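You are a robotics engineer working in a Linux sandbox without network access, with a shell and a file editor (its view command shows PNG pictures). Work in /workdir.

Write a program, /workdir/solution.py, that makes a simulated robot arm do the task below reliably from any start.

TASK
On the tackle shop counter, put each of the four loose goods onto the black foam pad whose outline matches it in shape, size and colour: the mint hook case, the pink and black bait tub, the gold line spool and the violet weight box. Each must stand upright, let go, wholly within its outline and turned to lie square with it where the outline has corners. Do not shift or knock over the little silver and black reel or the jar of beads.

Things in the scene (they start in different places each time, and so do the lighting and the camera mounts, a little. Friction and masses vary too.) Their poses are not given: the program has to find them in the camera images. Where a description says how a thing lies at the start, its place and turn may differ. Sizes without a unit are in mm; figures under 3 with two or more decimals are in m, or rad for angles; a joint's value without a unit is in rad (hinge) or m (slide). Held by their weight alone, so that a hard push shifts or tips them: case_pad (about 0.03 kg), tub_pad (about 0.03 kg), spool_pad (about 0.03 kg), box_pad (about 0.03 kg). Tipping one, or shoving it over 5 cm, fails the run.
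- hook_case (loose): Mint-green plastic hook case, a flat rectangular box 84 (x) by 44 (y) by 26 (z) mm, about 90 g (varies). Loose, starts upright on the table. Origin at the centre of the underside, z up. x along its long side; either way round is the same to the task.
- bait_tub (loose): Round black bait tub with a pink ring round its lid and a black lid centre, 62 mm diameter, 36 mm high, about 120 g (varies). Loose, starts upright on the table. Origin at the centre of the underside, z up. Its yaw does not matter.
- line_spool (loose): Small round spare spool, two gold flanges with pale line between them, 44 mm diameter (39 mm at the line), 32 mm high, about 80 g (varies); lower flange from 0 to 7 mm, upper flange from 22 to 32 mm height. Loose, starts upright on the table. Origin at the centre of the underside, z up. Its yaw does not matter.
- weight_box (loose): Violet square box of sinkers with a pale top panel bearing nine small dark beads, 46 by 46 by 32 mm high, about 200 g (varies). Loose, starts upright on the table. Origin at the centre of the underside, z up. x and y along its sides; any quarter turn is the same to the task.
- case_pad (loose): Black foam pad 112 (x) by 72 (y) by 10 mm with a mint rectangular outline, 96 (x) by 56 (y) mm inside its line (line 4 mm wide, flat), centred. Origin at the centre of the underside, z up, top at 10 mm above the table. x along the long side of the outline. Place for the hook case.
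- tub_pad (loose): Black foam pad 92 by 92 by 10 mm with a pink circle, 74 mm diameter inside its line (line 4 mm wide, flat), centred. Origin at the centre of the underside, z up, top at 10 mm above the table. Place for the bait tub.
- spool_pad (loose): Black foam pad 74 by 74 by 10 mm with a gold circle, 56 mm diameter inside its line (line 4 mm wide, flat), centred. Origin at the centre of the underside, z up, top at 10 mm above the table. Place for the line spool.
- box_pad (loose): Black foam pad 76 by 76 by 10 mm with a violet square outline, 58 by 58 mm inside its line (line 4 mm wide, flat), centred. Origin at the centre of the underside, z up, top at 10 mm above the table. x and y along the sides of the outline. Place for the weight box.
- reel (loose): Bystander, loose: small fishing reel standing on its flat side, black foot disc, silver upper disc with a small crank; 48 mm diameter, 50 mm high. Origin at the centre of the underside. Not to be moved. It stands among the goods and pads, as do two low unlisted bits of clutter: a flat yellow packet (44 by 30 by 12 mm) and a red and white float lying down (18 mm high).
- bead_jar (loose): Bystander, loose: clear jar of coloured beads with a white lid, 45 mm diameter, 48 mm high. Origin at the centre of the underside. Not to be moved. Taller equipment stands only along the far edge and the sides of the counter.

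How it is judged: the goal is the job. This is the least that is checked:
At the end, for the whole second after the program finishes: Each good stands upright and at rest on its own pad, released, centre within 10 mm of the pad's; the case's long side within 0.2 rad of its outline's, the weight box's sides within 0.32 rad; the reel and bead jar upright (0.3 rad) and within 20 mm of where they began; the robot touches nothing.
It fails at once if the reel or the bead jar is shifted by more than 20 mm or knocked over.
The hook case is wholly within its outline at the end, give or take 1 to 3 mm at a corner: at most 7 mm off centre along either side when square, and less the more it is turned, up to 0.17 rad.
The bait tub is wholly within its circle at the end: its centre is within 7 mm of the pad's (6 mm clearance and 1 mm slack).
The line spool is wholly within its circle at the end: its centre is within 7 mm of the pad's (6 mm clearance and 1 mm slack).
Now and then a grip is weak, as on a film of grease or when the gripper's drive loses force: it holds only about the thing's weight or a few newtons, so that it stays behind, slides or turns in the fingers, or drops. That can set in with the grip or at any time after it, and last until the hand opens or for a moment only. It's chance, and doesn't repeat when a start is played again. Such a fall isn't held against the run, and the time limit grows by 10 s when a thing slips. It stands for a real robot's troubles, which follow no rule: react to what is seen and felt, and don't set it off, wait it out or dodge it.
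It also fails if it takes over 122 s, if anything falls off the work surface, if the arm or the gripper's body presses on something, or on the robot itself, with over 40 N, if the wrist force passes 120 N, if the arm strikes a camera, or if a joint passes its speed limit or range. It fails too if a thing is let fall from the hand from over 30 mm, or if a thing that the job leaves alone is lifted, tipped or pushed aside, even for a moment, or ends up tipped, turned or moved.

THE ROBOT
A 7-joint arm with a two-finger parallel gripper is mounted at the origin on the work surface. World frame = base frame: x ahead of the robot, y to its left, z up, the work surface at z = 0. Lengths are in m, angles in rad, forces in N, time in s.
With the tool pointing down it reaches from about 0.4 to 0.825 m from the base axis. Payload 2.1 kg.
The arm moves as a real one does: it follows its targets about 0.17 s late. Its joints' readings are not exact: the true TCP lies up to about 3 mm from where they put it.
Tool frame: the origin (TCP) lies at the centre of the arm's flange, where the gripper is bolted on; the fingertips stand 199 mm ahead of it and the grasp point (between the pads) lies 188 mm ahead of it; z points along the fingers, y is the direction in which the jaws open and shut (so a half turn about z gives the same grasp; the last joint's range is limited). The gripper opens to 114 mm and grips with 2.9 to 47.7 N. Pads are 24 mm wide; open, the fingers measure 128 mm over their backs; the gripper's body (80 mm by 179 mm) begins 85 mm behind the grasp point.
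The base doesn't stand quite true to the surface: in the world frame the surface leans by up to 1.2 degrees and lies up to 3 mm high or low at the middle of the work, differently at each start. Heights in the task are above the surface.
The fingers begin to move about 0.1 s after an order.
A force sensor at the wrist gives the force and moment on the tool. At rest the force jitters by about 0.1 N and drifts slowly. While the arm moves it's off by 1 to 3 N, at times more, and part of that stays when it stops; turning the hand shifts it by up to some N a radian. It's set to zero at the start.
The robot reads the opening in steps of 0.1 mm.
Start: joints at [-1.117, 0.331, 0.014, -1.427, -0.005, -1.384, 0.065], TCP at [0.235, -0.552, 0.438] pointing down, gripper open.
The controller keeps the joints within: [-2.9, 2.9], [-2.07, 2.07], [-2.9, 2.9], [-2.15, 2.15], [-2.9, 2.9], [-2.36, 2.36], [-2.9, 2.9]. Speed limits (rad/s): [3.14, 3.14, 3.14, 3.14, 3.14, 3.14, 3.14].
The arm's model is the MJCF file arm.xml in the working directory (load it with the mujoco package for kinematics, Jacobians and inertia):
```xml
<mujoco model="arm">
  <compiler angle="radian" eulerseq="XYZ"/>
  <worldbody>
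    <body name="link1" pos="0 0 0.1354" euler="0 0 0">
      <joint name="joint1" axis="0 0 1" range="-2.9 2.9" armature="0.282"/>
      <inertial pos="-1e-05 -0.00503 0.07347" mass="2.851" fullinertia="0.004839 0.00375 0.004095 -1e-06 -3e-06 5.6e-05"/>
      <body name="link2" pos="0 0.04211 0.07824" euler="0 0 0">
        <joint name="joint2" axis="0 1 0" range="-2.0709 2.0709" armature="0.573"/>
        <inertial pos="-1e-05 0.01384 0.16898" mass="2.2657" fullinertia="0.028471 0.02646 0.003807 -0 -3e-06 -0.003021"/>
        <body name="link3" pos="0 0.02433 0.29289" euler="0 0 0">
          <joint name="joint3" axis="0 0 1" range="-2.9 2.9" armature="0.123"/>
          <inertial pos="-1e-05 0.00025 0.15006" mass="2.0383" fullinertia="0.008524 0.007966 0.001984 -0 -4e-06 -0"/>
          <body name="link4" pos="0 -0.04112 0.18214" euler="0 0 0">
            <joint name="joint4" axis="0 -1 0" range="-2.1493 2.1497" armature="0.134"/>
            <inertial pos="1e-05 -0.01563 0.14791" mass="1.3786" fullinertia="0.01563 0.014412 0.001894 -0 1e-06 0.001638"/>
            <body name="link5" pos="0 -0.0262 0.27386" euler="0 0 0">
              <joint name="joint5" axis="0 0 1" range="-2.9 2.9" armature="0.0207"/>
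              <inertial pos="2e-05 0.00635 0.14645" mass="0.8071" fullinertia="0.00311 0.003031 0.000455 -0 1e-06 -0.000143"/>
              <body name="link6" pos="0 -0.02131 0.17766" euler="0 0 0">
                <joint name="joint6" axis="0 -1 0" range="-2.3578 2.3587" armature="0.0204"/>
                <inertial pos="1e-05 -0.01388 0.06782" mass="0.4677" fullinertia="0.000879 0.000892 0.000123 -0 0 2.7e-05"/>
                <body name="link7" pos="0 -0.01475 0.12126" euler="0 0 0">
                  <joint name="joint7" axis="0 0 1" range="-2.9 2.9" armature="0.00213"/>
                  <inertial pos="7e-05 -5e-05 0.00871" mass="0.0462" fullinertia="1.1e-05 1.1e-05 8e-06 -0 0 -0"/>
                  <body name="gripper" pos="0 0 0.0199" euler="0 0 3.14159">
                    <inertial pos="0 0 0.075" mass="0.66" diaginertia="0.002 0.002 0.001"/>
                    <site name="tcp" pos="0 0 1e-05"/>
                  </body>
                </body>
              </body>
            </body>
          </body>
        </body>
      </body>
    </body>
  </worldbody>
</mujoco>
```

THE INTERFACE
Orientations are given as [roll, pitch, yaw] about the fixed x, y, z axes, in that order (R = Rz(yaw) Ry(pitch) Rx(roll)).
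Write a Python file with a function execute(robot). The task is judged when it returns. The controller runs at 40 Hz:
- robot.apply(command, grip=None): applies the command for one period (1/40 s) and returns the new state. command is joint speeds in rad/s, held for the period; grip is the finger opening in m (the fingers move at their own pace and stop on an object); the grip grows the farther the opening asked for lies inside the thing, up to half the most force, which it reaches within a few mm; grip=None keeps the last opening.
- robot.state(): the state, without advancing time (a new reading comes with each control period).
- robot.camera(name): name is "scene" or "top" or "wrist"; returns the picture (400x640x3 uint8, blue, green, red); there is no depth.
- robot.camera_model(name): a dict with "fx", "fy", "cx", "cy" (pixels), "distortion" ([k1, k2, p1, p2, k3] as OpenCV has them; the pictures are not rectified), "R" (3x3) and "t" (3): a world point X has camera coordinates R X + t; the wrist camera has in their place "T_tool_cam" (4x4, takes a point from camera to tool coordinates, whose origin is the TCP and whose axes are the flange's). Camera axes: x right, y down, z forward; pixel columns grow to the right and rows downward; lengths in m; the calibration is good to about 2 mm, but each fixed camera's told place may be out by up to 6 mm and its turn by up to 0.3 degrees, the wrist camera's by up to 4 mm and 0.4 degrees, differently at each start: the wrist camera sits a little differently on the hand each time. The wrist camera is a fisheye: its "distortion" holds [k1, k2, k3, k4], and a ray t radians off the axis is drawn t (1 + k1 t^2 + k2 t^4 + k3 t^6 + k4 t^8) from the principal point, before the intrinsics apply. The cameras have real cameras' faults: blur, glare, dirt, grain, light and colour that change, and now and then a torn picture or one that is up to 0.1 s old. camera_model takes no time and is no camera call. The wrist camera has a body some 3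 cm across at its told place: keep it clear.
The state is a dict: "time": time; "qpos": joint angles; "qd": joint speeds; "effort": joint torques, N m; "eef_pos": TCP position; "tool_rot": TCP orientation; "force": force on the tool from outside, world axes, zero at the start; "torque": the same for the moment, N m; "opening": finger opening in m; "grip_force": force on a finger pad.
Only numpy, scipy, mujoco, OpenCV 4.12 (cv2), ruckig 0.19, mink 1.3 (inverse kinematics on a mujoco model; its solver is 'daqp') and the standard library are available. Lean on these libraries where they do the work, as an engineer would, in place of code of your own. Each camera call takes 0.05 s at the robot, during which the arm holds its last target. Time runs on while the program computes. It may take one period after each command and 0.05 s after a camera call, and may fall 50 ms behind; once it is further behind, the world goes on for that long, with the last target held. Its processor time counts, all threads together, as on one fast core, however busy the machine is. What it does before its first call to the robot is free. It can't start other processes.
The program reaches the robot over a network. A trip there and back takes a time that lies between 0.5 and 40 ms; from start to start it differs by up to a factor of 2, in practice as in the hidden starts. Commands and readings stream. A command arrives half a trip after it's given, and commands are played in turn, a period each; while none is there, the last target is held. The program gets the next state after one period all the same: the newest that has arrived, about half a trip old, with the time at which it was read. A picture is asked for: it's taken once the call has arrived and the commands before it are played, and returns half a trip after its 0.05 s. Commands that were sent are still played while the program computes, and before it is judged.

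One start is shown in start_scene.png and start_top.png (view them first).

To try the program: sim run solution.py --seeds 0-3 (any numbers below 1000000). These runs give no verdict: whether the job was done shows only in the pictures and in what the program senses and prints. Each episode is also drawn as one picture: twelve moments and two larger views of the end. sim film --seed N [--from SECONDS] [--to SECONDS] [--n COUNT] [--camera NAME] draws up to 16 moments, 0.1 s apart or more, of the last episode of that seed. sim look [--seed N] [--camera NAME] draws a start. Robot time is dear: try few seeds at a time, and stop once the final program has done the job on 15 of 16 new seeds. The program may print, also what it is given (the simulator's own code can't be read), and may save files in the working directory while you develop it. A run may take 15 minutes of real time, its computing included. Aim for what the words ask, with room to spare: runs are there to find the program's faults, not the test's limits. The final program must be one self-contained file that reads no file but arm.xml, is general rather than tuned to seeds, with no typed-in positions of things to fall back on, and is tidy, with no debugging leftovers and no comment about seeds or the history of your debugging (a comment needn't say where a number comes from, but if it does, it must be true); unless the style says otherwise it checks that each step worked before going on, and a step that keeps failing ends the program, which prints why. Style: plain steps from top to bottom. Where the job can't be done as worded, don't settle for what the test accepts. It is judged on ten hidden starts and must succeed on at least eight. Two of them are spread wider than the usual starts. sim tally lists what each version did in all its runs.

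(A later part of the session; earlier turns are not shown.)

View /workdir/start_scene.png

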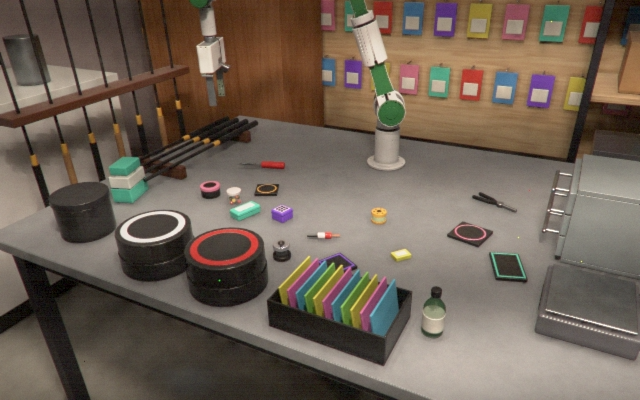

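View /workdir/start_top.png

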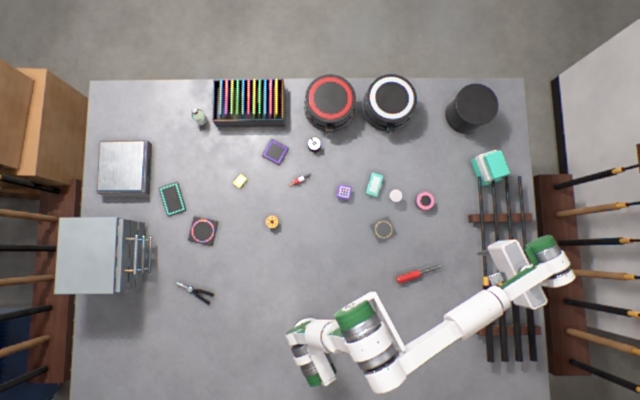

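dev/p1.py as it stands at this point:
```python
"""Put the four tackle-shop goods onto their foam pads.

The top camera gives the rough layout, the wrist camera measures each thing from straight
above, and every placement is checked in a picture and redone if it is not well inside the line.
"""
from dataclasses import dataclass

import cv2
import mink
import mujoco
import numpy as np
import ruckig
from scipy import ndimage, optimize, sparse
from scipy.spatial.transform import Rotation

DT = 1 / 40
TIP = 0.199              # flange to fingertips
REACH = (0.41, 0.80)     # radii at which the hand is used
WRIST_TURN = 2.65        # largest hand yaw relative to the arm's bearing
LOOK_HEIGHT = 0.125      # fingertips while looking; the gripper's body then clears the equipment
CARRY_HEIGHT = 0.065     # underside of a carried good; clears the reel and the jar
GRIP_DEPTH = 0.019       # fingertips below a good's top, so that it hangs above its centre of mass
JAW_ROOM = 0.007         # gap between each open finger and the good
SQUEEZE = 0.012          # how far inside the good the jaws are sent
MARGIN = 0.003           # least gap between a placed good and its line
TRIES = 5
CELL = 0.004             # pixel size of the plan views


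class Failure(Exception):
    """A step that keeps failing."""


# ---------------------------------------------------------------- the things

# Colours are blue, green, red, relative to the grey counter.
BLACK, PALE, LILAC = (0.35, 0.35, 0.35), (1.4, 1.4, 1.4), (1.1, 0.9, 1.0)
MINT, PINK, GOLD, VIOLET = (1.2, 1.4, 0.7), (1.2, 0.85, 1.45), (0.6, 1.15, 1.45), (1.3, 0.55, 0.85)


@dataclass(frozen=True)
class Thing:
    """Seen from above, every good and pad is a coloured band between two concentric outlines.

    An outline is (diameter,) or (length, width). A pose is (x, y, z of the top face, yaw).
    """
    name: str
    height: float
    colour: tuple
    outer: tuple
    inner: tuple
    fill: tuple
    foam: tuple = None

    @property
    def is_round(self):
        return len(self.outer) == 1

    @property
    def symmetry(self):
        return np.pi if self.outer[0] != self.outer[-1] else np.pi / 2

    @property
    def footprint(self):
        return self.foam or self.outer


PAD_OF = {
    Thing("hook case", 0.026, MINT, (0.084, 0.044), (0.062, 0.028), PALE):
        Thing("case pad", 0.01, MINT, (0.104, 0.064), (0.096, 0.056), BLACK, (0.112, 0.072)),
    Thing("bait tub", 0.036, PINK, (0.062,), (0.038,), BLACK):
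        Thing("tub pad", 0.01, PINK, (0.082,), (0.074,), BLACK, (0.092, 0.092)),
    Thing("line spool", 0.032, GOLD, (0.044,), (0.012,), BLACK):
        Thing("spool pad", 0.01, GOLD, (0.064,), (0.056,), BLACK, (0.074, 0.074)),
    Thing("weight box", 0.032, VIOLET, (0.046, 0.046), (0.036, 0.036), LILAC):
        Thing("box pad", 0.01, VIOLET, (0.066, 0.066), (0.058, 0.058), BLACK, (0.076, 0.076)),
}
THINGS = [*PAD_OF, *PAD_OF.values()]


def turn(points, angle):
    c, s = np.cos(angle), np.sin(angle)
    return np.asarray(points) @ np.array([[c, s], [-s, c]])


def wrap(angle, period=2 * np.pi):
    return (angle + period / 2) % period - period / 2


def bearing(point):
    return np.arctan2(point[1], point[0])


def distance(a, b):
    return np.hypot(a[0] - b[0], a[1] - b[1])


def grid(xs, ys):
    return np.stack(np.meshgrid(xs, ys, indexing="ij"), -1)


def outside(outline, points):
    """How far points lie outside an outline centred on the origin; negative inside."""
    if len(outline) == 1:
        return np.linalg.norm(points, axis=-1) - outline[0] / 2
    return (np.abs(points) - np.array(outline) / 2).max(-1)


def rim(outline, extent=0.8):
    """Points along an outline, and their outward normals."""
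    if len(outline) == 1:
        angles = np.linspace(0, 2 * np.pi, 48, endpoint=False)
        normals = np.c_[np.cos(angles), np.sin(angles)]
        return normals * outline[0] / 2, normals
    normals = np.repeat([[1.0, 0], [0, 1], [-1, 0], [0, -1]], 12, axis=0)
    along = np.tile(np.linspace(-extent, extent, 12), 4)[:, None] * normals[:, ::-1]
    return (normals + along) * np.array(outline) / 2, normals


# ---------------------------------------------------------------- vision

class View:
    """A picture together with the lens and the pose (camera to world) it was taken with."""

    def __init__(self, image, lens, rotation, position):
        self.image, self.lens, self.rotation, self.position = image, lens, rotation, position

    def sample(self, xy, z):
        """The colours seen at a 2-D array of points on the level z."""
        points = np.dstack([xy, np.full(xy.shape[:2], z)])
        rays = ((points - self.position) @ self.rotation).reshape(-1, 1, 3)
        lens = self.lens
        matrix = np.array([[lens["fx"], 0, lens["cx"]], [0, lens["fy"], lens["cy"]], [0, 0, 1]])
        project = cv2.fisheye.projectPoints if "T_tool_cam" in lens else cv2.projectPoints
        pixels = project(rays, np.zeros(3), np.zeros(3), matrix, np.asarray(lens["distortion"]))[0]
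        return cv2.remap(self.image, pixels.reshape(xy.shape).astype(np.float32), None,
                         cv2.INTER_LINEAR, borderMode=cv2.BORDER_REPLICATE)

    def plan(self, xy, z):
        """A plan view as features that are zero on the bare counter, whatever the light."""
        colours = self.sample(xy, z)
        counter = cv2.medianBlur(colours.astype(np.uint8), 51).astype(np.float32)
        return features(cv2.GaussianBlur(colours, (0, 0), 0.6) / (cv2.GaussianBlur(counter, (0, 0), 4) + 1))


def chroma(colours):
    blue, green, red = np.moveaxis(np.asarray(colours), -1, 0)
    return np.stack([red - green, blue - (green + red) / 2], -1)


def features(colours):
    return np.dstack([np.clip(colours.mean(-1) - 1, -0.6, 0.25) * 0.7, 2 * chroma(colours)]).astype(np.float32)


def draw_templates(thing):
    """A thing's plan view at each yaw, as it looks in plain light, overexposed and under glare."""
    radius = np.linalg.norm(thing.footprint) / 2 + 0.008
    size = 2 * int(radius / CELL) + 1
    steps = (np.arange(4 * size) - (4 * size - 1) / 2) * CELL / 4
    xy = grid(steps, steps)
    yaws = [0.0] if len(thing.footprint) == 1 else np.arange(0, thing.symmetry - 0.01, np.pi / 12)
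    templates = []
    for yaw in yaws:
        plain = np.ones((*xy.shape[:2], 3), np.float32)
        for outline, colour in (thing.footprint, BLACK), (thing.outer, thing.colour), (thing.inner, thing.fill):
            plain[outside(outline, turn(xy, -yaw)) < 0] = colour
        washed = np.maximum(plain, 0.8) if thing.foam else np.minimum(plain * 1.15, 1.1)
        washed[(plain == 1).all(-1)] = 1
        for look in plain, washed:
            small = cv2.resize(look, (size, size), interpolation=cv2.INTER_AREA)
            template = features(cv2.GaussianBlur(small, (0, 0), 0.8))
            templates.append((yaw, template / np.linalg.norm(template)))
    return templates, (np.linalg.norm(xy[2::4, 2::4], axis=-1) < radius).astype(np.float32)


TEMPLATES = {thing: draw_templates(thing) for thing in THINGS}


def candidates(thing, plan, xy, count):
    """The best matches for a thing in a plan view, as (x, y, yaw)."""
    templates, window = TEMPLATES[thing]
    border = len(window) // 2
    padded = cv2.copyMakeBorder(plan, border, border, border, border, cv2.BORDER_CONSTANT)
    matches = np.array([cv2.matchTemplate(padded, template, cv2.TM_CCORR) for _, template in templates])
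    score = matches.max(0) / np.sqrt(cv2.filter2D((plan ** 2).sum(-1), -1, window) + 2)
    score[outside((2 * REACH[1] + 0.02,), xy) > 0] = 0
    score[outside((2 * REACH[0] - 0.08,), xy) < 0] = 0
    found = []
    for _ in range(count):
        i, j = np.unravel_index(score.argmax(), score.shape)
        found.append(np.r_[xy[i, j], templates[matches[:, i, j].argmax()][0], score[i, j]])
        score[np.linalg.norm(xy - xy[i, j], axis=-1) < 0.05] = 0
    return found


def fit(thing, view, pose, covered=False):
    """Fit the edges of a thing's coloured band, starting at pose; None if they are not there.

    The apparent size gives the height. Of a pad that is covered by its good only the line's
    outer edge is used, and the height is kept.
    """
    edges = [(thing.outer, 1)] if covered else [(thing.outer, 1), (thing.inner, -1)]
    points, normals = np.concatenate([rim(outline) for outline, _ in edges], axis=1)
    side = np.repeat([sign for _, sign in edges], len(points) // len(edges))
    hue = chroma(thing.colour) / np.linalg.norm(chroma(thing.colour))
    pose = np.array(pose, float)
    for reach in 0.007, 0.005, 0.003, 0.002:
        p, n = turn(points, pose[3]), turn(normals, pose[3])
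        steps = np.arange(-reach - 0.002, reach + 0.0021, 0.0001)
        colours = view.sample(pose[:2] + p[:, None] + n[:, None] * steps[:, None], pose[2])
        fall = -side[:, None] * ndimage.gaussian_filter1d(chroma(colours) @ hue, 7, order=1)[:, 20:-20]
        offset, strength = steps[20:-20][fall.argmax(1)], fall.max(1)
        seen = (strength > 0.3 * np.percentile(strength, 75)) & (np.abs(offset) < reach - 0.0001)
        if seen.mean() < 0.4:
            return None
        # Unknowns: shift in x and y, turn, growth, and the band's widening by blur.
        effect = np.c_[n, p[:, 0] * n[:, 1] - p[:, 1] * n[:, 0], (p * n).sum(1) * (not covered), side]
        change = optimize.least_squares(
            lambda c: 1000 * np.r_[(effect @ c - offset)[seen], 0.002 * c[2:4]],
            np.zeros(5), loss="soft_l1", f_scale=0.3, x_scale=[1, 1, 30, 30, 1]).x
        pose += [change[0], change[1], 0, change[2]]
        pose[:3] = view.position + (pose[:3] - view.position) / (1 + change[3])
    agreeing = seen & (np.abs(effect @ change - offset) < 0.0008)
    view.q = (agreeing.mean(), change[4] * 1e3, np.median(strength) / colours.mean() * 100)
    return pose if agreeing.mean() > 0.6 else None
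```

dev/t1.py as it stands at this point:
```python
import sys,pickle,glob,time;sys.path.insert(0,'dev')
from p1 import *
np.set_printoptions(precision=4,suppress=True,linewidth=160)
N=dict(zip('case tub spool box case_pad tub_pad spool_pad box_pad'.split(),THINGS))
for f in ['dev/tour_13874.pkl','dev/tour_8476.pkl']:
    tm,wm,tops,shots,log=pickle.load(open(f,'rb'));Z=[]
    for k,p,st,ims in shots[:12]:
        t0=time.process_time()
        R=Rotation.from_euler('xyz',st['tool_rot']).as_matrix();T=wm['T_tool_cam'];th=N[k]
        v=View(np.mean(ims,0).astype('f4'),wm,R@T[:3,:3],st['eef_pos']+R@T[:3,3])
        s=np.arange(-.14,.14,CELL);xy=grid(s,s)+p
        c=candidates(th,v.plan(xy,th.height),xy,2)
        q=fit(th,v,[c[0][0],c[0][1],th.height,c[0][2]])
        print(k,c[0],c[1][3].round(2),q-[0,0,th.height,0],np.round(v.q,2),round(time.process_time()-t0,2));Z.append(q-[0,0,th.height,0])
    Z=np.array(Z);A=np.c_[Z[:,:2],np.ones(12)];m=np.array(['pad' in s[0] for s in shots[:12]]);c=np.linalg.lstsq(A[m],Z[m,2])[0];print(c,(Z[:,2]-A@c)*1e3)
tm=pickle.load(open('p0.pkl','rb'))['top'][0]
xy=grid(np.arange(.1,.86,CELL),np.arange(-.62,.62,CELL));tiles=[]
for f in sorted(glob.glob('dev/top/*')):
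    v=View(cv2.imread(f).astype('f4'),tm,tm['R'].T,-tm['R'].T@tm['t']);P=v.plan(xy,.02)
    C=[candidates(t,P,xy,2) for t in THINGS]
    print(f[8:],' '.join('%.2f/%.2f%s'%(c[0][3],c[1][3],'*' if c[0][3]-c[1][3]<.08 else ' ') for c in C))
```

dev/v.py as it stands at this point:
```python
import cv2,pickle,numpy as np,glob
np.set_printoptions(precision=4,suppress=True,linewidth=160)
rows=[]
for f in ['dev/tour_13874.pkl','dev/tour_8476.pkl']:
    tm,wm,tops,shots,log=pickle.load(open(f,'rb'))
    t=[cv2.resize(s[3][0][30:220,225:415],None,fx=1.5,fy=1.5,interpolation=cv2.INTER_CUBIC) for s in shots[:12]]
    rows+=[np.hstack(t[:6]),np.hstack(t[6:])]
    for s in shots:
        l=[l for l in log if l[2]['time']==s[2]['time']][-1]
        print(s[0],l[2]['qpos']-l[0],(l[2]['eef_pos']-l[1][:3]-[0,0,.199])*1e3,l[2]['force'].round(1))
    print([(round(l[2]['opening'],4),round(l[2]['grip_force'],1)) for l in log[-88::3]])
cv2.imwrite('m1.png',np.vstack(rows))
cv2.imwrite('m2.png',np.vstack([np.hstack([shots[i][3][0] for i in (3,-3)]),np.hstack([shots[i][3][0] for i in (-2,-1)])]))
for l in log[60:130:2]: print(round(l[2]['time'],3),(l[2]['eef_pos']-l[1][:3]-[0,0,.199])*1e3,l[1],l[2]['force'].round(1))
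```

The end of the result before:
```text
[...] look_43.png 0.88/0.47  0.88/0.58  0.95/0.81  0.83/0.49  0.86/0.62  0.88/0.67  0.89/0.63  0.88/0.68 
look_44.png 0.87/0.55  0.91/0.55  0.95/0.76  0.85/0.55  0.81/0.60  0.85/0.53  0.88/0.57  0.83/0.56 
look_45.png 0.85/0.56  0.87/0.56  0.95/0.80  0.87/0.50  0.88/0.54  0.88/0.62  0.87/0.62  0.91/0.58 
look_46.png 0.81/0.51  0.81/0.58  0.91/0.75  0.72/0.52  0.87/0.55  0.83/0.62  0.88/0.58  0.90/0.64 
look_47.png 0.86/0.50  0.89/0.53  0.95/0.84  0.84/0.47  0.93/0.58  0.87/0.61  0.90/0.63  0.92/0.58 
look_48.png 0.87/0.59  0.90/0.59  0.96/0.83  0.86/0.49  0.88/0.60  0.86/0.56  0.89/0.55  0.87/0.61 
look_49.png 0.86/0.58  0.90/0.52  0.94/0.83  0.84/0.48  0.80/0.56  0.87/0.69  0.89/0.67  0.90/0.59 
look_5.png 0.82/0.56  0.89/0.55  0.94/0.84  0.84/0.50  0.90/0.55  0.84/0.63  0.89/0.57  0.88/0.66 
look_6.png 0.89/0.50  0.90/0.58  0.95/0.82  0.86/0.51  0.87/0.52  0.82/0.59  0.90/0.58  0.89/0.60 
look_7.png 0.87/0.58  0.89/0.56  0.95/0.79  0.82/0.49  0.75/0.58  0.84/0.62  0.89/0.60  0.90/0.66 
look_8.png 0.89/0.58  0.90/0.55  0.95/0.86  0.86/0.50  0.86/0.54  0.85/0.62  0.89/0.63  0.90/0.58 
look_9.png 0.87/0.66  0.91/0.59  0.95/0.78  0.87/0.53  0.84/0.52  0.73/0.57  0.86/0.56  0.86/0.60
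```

```bash
cd /workdir; python - <<'E'
s=open('dev/p1.py').read()
s=s[:s.index('def fit(')]
s=s.replace("templates[matches[:, i, j].argmax()][0], score[i, j]])","templates[matches[:, i, j].argmax()][0]])")
s=s.replace("(0.062,), (0.038,)","(0.063,), (0.040,)").replace("(0.062, 0.028)","(0.060, 0.027)")
s=s.replace("MARGIN = 0.003 ","MARGIN = 0.002 ").replace("from scipy import ndimage, optimize, sparse\n","from scipy import ndimage, optimize, sparse\nfrom scipy.spatial import KDTree\n")
s+='''def fit(thing, view, pose, covered=False):
    """Fit the edges of a thing's coloured band, starting at pose; None if they are not there.

    The inner edge finds the place, then both edges give the apparent size and so the height.
    Of a pad that is covered by its good only the line's outer edge is used.
    """
    outer, inner = (thing.outer, 1), (thing.inner, -1)
    if covered:
        passes = [([outer], reach) for reach in (0.004, 0.003, 0.002)]
    else:
        passes = [([inner], 0.007), ([inner], 0.005), ([inner, outer], 0.0035), ([inner, outer], 0.002)]
    hue = chroma(thing.colour) / np.linalg.norm(chroma(thing.colour))
    pose = np.array(pose, float)
    for edges, reach in passes:
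        points, normals = turn(np.concatenate([rim(outline) for outline, _ in edges], axis=1), pose[3])
        side = np.repeat([sign for _, sign in edges], len(points) // len(edges))
        steps = np.arange(-reach - 0.002, reach + 0.00205, 0.0001)
        colours = view.sample(pose[:2] + points[:, None] + normals[:, None] * steps[:, None], pose[2])
        fall = -side[:, None] * ndimage.gaussian_filter1d(chroma(colours) @ hue, 7, order=1)[:, 20:-20]
        offset, strength = steps[20:-20][fall.argmax(1)], fall.max(1)
        seen = (strength > 0.2 * np.percentile(strength, 75)) & (np.abs(offset) < reach - 0.00005)
        if seen.mean() < 0.4:
            return None
        # Unknowns: shift in x and y, turn, growth, and the band's widening by blur.
        effect = np.c_[normals, points[:, 0] * normals[:, 1] - points[:, 1] * normals[:, 0],
                       (points * normals).sum(1) * (len(edges) - 1), side]
        change = optimize.least_squares(
            lambda c: 1000 * np.r_[(effect @ c - offset)[seen], 0.002 * c[2:4]],
            np.zeros(5), loss="soft_l1", f_scale=0.3, x_scale=[1, 1, 30, 30, 1]).x
        pose += [change[0], change[1], 0, change[2]]
        pose[:3] = view.position + (pose[:3] - view.position) / (1 + change[3])
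    agreeing = seen & (np.abs(effect @ change - offset) < 0.0008)
    return pose if agreeing.mean() > 0.65 else None


def take_picture(robot, name):
    """The median of three frames, which removes a torn or stale one and some grain."""
    a, b, c = (robot.camera(name) for _ in range(3))
    return np.maximum(np.minimum(a, b), np.minimum(np.maximum(a, b), c)).astype(np.float32)


# ---------------------------------------------------------------- the arm

def pointing_down(yaw):
    return Rotation.from_euler("xyz", [np.pi, 0, yaw]).as_matrix()


class Arm:
    """Moves the downward-pointing hand. A hand pose is (fingertip x, y, z, yaw)."""

    def __init__(self, robot):
        spec = mujoco.MjSpec.from_file("arm.xml")
        spec.body("gripper").add_site(name="tip", pos=[0, 0, TIP])
        model = spec.compile()
        model.jnt_range[:] *= 0.99
        self.ik = mink.Configuration(model)
        self.ik_limits = [mink.ConfigurationLimit(model)]
        self.tip_task = mink.FrameTask("tip", "site", position_cost=1.0, orientation_cost=0.1)
        self.elbow_task = mink.PostureTask(model, cost=[0, 0, 0.3, 0, 0, 0, 0])
        self.elbow_task.set_target(np.zeros(7))

        self.robot = robot
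        self.state = robot.state()
        self.target = self.state["qpos"].copy()
        self.ik.update(self.target)
        self.pose = np.r_[self.tip, self.state["tool_rot"][2]]
        self.lens = robot.camera_model("wrist")
        self.camera_mount = np.array(self.lens["T_tool_cam"])

    @property
    def rotation(self):
        return Rotation.from_euler("xyz", self.state["tool_rot"]).as_matrix()

    @property
    def tip(self):
        return self.state["eef_pos"] + TIP * self.rotation[:, 2]

    @property
    def twist(self):
        """The hand's yaw relative to the arm's bearing."""
        return self.pose[3] - bearing(self.pose)

    def step(self, pose, grip=None):
        self.pose = np.array(pose)
        self.tip_task.set_target(mink.SE3.from_rotation_and_translation(
            mink.SO3.from_matrix(pointing_down(pose[3])), self.pose[:3]))
        velocity = mink.solve_ik(self.ik, [self.tip_task, self.elbow_task], DT, "daqp",
                                 damping=1e-6, limits=self.ik_limits)
        self.ik.integrate_inplace(velocity, DT)
        speeds = np.clip((self.ik.q - self.target) / DT, -2.3, 2.3)
        self.target += speeds * DT
        self.state = self.robot.apply(speeds, grip)

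    def follow(self, path, speed, stop=None):
        """Run smoothly along a path of hand poses. Returns False if stop() broke it off."""
        twists = path[:, 3] - np.arctan2(path[:, 1], path[:, 0])
        lengths = np.maximum(np.linalg.norm(np.diff(path[:, :3], axis=0), axis=1),
                             np.abs(np.diff(twists)) * speed / 2.0)
        along = np.r_[0, np.cumsum(lengths + 1e-6)]
        limits, profile = ruckig.InputParameter(1), ruckig.Trajectory(1)
        limits.target_position = [along[-1]]
        limits.max_velocity, limits.max_acceleration, limits.max_jerk = [speed], [1.3], [10.0]
        ruckig.Ruckig(1).calculate(limits, profile)
        for t in np.arange(DT, profile.duration + DT, DT):
            s = profile.at_time(min(t, profile.duration))[0][0]
            self.step([np.interp(s, along, column) for column in path.T])
            if stop and stop():
                return False
        return True

    def swing_to(self, pose):
        """Move on an arc around the base."""
        ends = [[np.hypot(*p[:2]), bearing(p), p[2], p[3]] for p in (self.pose, pose)]
        radius, angle, z, yaw = np.linspace(*ends, 60).T
        self.follow(np.c_[radius * np.cos(angle), radius * np.sin(angle), z, yaw], 0.5)

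    def go_to_height(self, z, speed=0.25, stop=None):
        return self.follow(np.array([self.pose, [*self.pose[:2], z, self.pose[3]]]), speed, stop)

    def lower_until_touch(self, z, speed, force):
        """Go down to z, or until something pushes back. Returns whether something did."""
        before = self.state["force"][2]

        def touching():
            return self.state["force"][2] - before > force

        touched = not (self.go_to_height(z, speed, touching) and self.hold(0.2, touching))
        if touched:
            self.step([*self.pose[:2], self.tip[2], self.pose[3]])
        return touched

    def hold(self, seconds, stop=None):
        for _ in range(round(seconds / DT)):
            self.step(self.pose)
            if stop and stop():
                return False
        return True

    def settle(self):
        """Wait until the hand stands still."""
        tips = []
        while len(tips) < 6 or (np.ptp(tips[-5:], axis=0).max() > 0.0004 and len(tips) < 40):
            self.step(self.pose)
            tips.append(self.tip)

    def trim(self):
        """Settle, then take up what is left between the joints' targets and their readings."""
        self.settle()
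        self.target = self.state["qpos"].copy()

    def set_jaws(self, opening):
        """Order an opening and wait until the fingers have stopped."""
        openings = []
        while len(openings) < 10 or (np.ptp(openings[-4:]) > 0.0003 and len(openings) < 80):
            self.step(self.pose, opening)
            openings.append(self.state["opening"])

    def look_at(self, spot, z, twist=None, grip=None):
        """Bring the wrist camera straight above a spot, turning the hand little, and take a picture."""
        twists = np.linspace(-WRIST_TURN, WRIST_TURN, 53)
        yaws = bearing(spot) + twists
        tips = np.array([spot[:2] - (pointing_down(yaw) @ self.camera_mount[:3, 3])[:2] for yaw in yaws])
        radii = np.linalg.norm(tips, axis=1)
        cost = np.abs(twists - (self.twist if twist is None else twist))
        cost += 100 * np.abs(radii - np.clip(radii, *REACH))
        cost += 100 * (np.abs(yaws - np.arctan2(tips[:, 1], tips[:, 0])) > WRIST_TURN)
        self.swing_to(np.r_[tips[cost.argmin()], z, yaws[cost.argmin()]])
        self.trim()
        self.hold(0.0)
        image = take_picture(self.robot, "wrist")
        return View(image, self.lens, self.rotation @ self.camera_mount[:3, :3],
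                    self.state["eef_pos"] + self.rotation @ self.camera_mount[:3, 3])


# ---------------------------------------------------------------- the counter

class Counter:
    """What is known of the counter: its surface, the things' poses and the clutter between them."""

    def __init__(self, robot):
        lens = robot.camera_model("top")
        view = View(take_picture(robot, "top"), lens, lens["R"].T, -lens["R"].T @ lens["t"])
        xy = grid(np.arange(0.05, 0.88, CELL), np.arange(-0.7, 0.7, CELL))
        plan = view.plan(xy, 0.02)
        self.plane = np.zeros(3)
        self.guesses = {thing: [np.insert(match, 2, thing.height) for match in candidates(thing, plan, xy, 3)]
                        for thing in THINGS}
        self.poses = {thing: guesses[0].copy() for thing, guesses in self.guesses.items()}
        # Whatever is coloured, brighter than the counter or darker than a shadow.
        occupied = (np.linalg.norm(plan[..., 1:], axis=-1) > 0.4) | (plan[..., 0] > 0.08) | (plan[..., 0] < -0.34)
        self.clutter = xy[ndimage.binary_opening(occupied, np.ones((2, 2)))]

    def register(self):
        """Fit the surface to the measured pads, and shift the top camera's findings to agree with them."""
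        pads = list(PAD_OF.values())
        measured = np.array([self.poses[pad] for pad in pads])
        level = np.diag([0.03, 0.03, 0])     # keeps a slope that the pads do not show near zero
        self.plane = np.linalg.lstsq(np.r_[np.c_[measured[:, :2], np.ones(4)], level],
                                     np.r_[measured[:, 2] - pads[0].height, 0, 0, 0], rcond=None)[0]
        shift = np.median([self.poses[pad][:2] - self.guesses[pad][0][:2] for pad in pads], axis=0)
        self.clutter += shift
        for good in PAD_OF:
            for guess in self.guesses[good]:
                guess[:3] += [*shift, self.surface(guess)]
            self.poses[good] = self.guesses[good][0]
        for thing in THINGS:
            pose = self.poses[thing]
            self.clutter = self.clutter[outside(thing.footprint, turn(self.clutter - pose[:2], -pose[3])) > 0.012]
        # Tall equipment may stand anywhere beyond this area, to the sides and at the far edge.
        centres = np.array([self.poses[thing][:2] for thing in THINGS])
        self.area = np.array([[0, centres[:, 1].min() - 0.06], centres.max(0) + 0.06])

    def surface(self, point):
        return self.plane @ [point[0], point[1], 1]

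    def overhang(self, points):
        """How far points lie beyond the area that is known to be free of tall equipment."""
        return np.maximum(self.area[0] - points, points - self.area[1]).max(-1)

    def obstacles(self, ignored):
        points = [self.clutter]
        for thing in THINGS:
            if thing not in ignored:
                pose = self.poses[thing]
                edge = turn(rim(thing.footprint, 1.0)[0], pose[3])
                points += [pose[:2] + edge * share for share in (1, 0.6, 0.2)]
        return KDTree(np.concatenate(points))

    def gap(self, good):
        """The least room between a good and its pad's line; negative if it is not standing inside."""
        pad = PAD_OF[good]
        at, home = self.poses[good], self.poses[pad]
        edge = turn(at[:2] + turn(rim(good.outer, 1.0)[0], at[3]) - home[:2], -home[3])
        return -outside(pad.inner, edge).max()


# ---------------------------------------------------------------- planning

def crowding(counter, obstacles, centre, yaw, width):
    """A cost, in metres, for the open fingers being near things and the hand's body near the equipment."""
    back = width / 2 + JAW_ROOM
    fingers = grid([-0.012, 0, 0.012], [-back - 0.012, -back, back, back + 0.012]).reshape(-1, 2)
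    body_and_camera = np.r_[grid([-0.04, 0.04], [-0.09, 0.09]).reshape(-1, 2), [[0.09, 0.02]]]
    room = obstacles.query(centre[:2] + turn(fingers, yaw))[0].min()
    overhang = counter.overhang(centre[:2] + turn(body_and_camera, yaw)).max()
    return 4 * max(0.015 - room, 0) + max(overhang, 0)


def choose_grasp(counter, good, twist_now):
    """The hand's yaw at the good and at its pad, and the width between the jaws."""
    pad = PAD_OF[good]
    at, home = counter.poses[good], counter.poses[pad]
    beneath = [pad] if distance(at, home) < 0.02 else []

    def options(pose, ignored, offset, width):
        """(cost, twist) of each way to stand the hand at a pose."""
        obstacles = counter.obstacles(ignored)
        yaws = pose[3] + offset + np.arange(0, 2 * np.pi - 0.01, np.pi / 12 if good.is_round else good.symmetry)
        return [(crowding(counter, obstacles, pose, yaw, width), wrap(yaw - bearing(pose)))
                for yaw in yaws if abs(wrap(yaw - bearing(pose))) <= WRIST_TURN]

    grips = [(0, good.outer[-1], 0)]
    if good.outer[0] != good.outer[-1]:
        grips.append((np.pi / 2, good.outer[0], 0.025))      # across the long side only when crowded
    plans = []
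    for offset, width, penalty in grips:
        places = options(home, [good, pad], offset, width)
        for pick_cost, pick in options(at, [good, *beneath], offset, width):
            for place_cost, place in places:
                turning = abs(pick - twist_now) + abs(place - pick)
                plans.append((pick_cost + place_cost + penalty + 0.003 * turning, pick, place, width))
    _, pick, place, width = min(plans)
    return bearing(at) + pick, bearing(home) + place, width


def plan_route(counter, good, start, goal):
    """Hand poses from start to goal, over bare counter as far as possible in case the good drops."""
    xy = grid(np.arange(0.05, 0.82, 0.01), np.arange(-0.7, 0.7, 0.01))
    points = xy.reshape(-1, 2)
    wanted = max(good.outer) / 2 + 0.035
    room = counter.obstacles([good, PAD_OF[good]]).query(points, distance_upper_bound=wanted)[0]
    radii = np.linalg.norm(points, axis=1)
    cost = 1 + 12 * np.clip(1 - room / wanted, 0, 1) ** 2
    cost += 1000 * np.abs(radii - np.clip(radii, REACH[0] + 0.02, REACH[1] - 0.03))
    cost += 100 * np.maximum(counter.overhang(points) + 0.05, 0)
    a, b = KDTree(points).query_pairs(0.023, output_type="ndarray").T
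    graph = sparse.csr_matrix((np.linalg.norm(points[a] - points[b], axis=1) * (cost[a] + cost[b]), (a, b)),
                              shape=(len(points),) * 2)
    node, last = (np.linalg.norm(points - pose[:2], axis=1).argmin() for pose in (start, goal))
    towards_goal = sparse.csgraph.dijkstra(graph, directed=False, indices=last, return_predecessors=True)[1]
    route = [start[:2]]
    while node != last:
        node = towards_goal[node]
        route.append(points[node])
    route = np.array([*route[:max(len(route) - 1, 1)], goal[:2]])

    along = np.r_[0, np.cumsum(np.linalg.norm(np.diff(route, axis=0), axis=1) + 1e-6)]
    share = np.linspace(0, 1, 200)
    route = np.transpose([np.interp(share * along[-1], along, column) for column in route.T])
    padded = np.pad(route, ((199, 199), (0, 0)), mode="reflect", reflect_type="odd")
    route = ndimage.gaussian_filter1d(padded, min(4 / along[-1], 40), axis=0)[199:-199]
    # The hand turns mostly in the middle of the way, away from what stands near either end.
    first, final = (pose[3] - bearing(pose) for pose in (start, goal))
    twists = first + (final - first) * share ** 2 * (3 - 2 * share)
    return np.c_[route, start[2] + (goal[2] - start[2]) * share, np.arctan2(route[:, 1], route[:, 0]) + twists]


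# ---------------------------------------------------------------- steps

def locate(arm, counter, thing, guesses, twist=None):
    """Measure a thing from straight above, trying each guess in turn. Returns the view used."""
    steps = np.arange(-0.16, 0.16, CELL)
    for guess in guesses:
        for _ in range(3):
            view = arm.look_at(guess, counter.surface(guess) + LOOK_HEIGHT, twist)
            xy = grid(steps, steps) + guess[:2]
            matches = [np.insert(match, 2, guess[2]) for match in candidates(thing, view.plan(xy, guess[2]), xy, 2)]
            fits = (fit(thing, view, start) for start in [matches[0], guess, matches[1]])
            pose = next((p for p in fits if p is not None and abs(p[2] - guess[2]) < 0.025), None)
            if pose is not None and distance(pose, view.position) < 0.03:
                counter.poses[thing] = pose
                return view
            if pose is None and distance(matches[0], guess) < 0.03:
                break
            guess = matches[0] if pose is None else pose
    raise Failure(f"the {thing.name} is not to be seen standing upright")


def calibrate_wrist_camera(arm, counter, pad):
    """Measure a pad with the hand turned both ways: the difference is the error of the camera's mount."""
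    seen, rotations = [], []
    for twist in -np.pi / 2, np.pi / 2:
        locate(arm, counter, pad, [counter.poses[pad], *counter.guesses[pad][1:]], twist)
        seen.append(counter.poses[pad][:2])
        rotations.append(arm.rotation[:2, :2])
    error = np.linalg.solve(rotations[1] - rotations[0], seen[0] - seen[1])
    if np.linalg.norm(error) > 0.012:
        raise Failure(f"two views of the {pad.name} disagree")
    arm.camera_mount[:2, 3] += error
    counter.poses[pad][:2] += rotations[1] @ error


def inspect(arm, counter, good, guesses):
    """Measure a good, and its pad if it is on it. Returns whether it stands well inside the line."""
    pad = PAD_OF[good]
    view = locate(arm, counter, good, guesses)
    if distance(counter.poses[good], counter.poses[pad]) > 0.015:
        return False
    pose = fit(pad, view, counter.poses[pad], covered=True)
    if pose is None:
        print(f"{pad.name}: line partly hidden, going by where it was seen before")
    else:
        counter.poses[pad] = pose
    print(f"{arm.state['time']:5.1f} s  {good.name}: {1000 * counter.gap(good):.1f} mm inside its line")
    return counter.gap(good) >= MARGIN


def transfer(arm, counter, good):
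    """Pick a good up and set it down on its pad. Returns what went wrong, or None."""
    at, home = counter.poses[good], counter.poses[PAD_OF[good]]
    pick_yaw, place_yaw, width = choose_grasp(counter, good, arm.twist)

    def dropped():
        return arm.state["opening"] < width - 0.6 * SQUEEZE

    # Go down around the good and grip it.
    arm.step(arm.pose, width + 2 * JAW_ROOM)
    arm.swing_to([*at[:2], arm.pose[2], pick_yaw])
    arm.set_jaws(width + 2 * JAW_ROOM)
    blocked = arm.lower_until_touch(at[2] + 0.012, 0.2, 10)
    if not blocked:
        arm.trim()
        arm.lower_until_touch(at[2] - GRIP_DEPTH, 0.06, 6)
    if at[2] - arm.tip[2] < GRIP_DEPTH / 2:
        return "the way down is blocked"
    arm.set_jaws(width - SQUEEZE)
    if abs(arm.state["opening"] - width) > 0.005:
        return "the jaws did not close on it"
    below_tips = good.height - (at[2] - arm.tip[2])

    # Lift it and carry it over its pad.
    lift = CARRY_HEIGHT + below_tips
    start = np.array([*at[:2], counter.surface(at) + lift, pick_yaw])
    goal = np.array([*home[:2], counter.surface(home) + lift, place_yaw])
    route = plan_route(counter, good, start, goal)
    if not (arm.go_to_height(start[2], 0.15, dropped) and arm.follow(route, 0.25, dropped)):
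        return "it slipped out of the fingers"

    # Set it down by touch, since it may have slid down in the fingers.
    arm.go_to_height(home[2] + below_tips + GRIP_DEPTH + 0.005, 0.15)
    arm.trim()
    touched = arm.lower_until_touch(home[2] + below_tips - 0.005, 0.025, 3)
    if dropped():
        return "it slipped out of the fingers"
    return None if touched else "the pad was not felt"


def put_on_pad(arm, counter, good, guesses):
    """Move a good until it is seen well inside its line. Returns the number of transfers needed."""
    for attempt in range(TRIES + 1):
        if inspect(arm, counter, good, guesses):
            return attempt
        if attempt == TRIES:
            raise Failure(f"the {good.name} is not inside its line after {TRIES} tries")
        trouble = transfer(arm, counter, good)
        if trouble:
            print(f"{arm.state['time']:5.1f} s  {good.name}: {trouble}")
        pad_pose = counter.poses[PAD_OF[good]] + [0, 0, good.height, 0]
        here = np.r_[arm.tip[:2], counter.surface(arm.tip) + good.height, pad_pose[3]]
        guesses = [here, counter.poses[good]] if trouble else [pad_pose]
        arm.set_jaws(arm.state["opening"] + 2 * JAW_ROOM + (SQUEEZE if trouble else 0))
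        arm.go_to_height(counter.surface(arm.pose) + LOOK_HEIGHT)


def execute(robot):
    arm = Arm(robot)
    try:
        # Find everything roughly, then measure the pads and with them the surface.
        counter = Counter(robot)
        pads = sorted(PAD_OF.values(), key=lambda pad: bearing(counter.poses[pad]))
        calibrate_wrist_camera(arm, counter, pads[0])
        for pad in pads[1:]:
            locate(arm, counter, pad, counter.guesses[pad])
        counter.register()

        # Move the goods, the nearest first.
        waiting, done = list(PAD_OF), []
        while waiting:
            good = min(waiting, key=lambda good: distance(counter.poses[good], arm.pose))
            waiting.remove(good)
            put_on_pad(arm, counter, good, [counter.poses[good], *counter.guesses[good][1:]])
            done.append(good)
        print("all four goods are on their pads")
    except Failure as failure:
        print("stopped:", failure)
'''
open('solution.py','w').write(s)
E
cat > dev/wrap.py <<'E'

import pickle as _pk
_LOG=dict(states=[],fits=[],views=[],ev=[])
_fit=fit
def fit(thing,view,pose,covered=False):
    r=_fit(thing,view,pose,covered)
    if not any(v is view for v in _LOG['views']): _LOG['views'].append(view)
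    _LOG['fits'].append((thing.name,len(_LOG['views'])-1,np.array(pose),covered,None if r is None else r.copy()))
    return r
_step=Arm.step
def _s(self,pose,grip=None):
    _step(self,pose,grip);_LOG['states'].append((self.pose.copy(),self.state,grip))
Arm.step=_s
_tr=transfer
def transfer(arm,counter,good):
    t=arm.state['time'];at=counter.poses[good].copy();r=_tr(arm,counter,good)
    print('   transfer',good.name,'%.1f-%.1f'%(t,arm.state['time']),at.round(3),'dz %.1f'%(1e3*(at[2]-good.height-counter.surface(at))),'end dz %.1f'%(1e3*(arm.tip[2]-counter.poses[PAD_OF[good]][2]-good.height+GRIP_DEPTH)),'open %.1f'%(1e3*arm.state['opening']),'F %.1f'%arm.state['grip_force'])
    _LOG['ev'].append((good.name,t,arm.state['time'],r));_LOG['clutter']=counter.clutter;_LOG['poses']={k.name:v for k,v in counter.poses.items()}
    return r
_ex=execute
def execute(robot):
    try:_ex(robot)
    finally:
        tm=robot.camera_model('top');n='dev/run_%d.pkl'%int(abs(tm['t'][0])*1e6);print(n)
        _LOG['views']=[(v.image.astype('u1'),v.lens,v.rotation,v.position) for v in _LOG['views']]
        _pk.dump(_LOG,open(n,'wb'))
E
cat > dev/t2.py <<'E'
import sys,pickle,glob,time;sys.path.insert(0,'.')
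from solution import *
np.set_printoptions(precision=4,suppress=True,linewidth=160)
N=dict(zip('case tub spool box case_pad tub_pad spool_pad box_pad'.split(),THINGS))
for f in ['dev/tour_13874.pkl','dev/tour_8476.pkl']:
    tm,wm,tops,shots,log=pickle.load(open(f,'rb'));Z=[]
    for k,p,st,ims in shots[:12]:
        R=Rotation.from_euler('xyz',st['tool_rot']).as_matrix();T=wm['T_tool_cam'];th=N[k]
        v=View(np.mean(ims,0).astype('f4'),wm,R@T[:3,:3],st['eef_pos']+R@T[:3,3])
        s=np.arange(-.14,.14,CELL);xy=grid(s,s)+p
        c=candidates(th,v.plan(xy,th.height),xy,2)
        q=fit(th,v,[c[0][0],c[0][1],th.height,c[0][2]]);Z.append(q-[0,0,th.height,0])
    Z=np.array(Z);A=np.c_[Z[:,:2],np.ones(12)];m=np.array(['pad' in s[0] for s in shots[:12]]);c=np.linalg.lstsq(A[m],Z[m,2])[0];print([(s[0],round(float(z),1)) for s,z in zip(shots,(Z[:,2]-A@c)*1e3)])
tm=pickle.load(open('p0.pkl','rb'))['top'][0];tiles=[]
class Rb:
    def camera_model(s,n):return tm
    def camera(s,n):return im
for i in (1,10,12,19,46,42,8,6):
    im=cv2.imread(f'dev/top/look_{i}.png');c=Counter(Rb());c.register()
    px=lambda p:tuple(np.int32([(.65-p[1])/.002,(.85-p[0])/.002]).tolist())
    xy=grid(np.arange(.85,.15,-.002),np.arange(.65,-.65,-.002))
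    o=View(im.astype('f4'),tm,tm['R'].T,-tm['R'].T@tm['t']).sample(xy,.02).astype('u1')
    for p in c.clutter: cv2.circle(o,px(p),0,(255,0,0))
    for g in PAD_OF:
        t0=time.process_time();a,b,w=choose_grasp(c,g,1.57);A=c.poses[g];B=c.poses[PAD_OF[g]]
        r=plan_route(c,g,np.r_[A[:3],a],np.r_[B[:3],b]);dt=time.process_time()-t0
        cv2.polylines(o,[np.array([px(p) for p in r])],0,tuple(x*150 for x in g.colour),2)
        for P,y in (A,a),(B,b):
            for s in -1,1: cv2.line(o,px(P[:2]+turn([-.012,s*(w/2+.011)],y)),px(P[:2]+turn([.012,s*(w/2+.011)],y)),(0,0,255),3)
    tiles.append(o)
print(dt)
cv2.imwrite('m1.png',np.vstack([np.hstack(tiles[i:i+2]) for i in (0,2,4,6)]))
E
python dev/t2.py
```

View /workdir/m1.png

```text
[('case', -2.0), ('box', -1.9), ('tub_pad', 0.1), ('tub_pad', 0.0), ('tub_pad', 0.0), ('case_pad', -0.2), ('tub', 1.2), ('spool', -0.5), ('spool', -0.9), ('spool', -0.3), ('spool_pad', -0.1), ('box_pad', 0.1)]
[('box', 0.3), ('spool', 1.0), ('tub_pad', 0.0), ('tub_pad', 0.1), ('tub_pad', -0.0), ('spool_pad', -0.2), ('case', -0.7), ('box_pad', 0.1), ('box_pad', 0.2), ('box_pad', -0.1), ('case_pad', -0.1), ('tub', 0.6)]
0.05128982500000134
```

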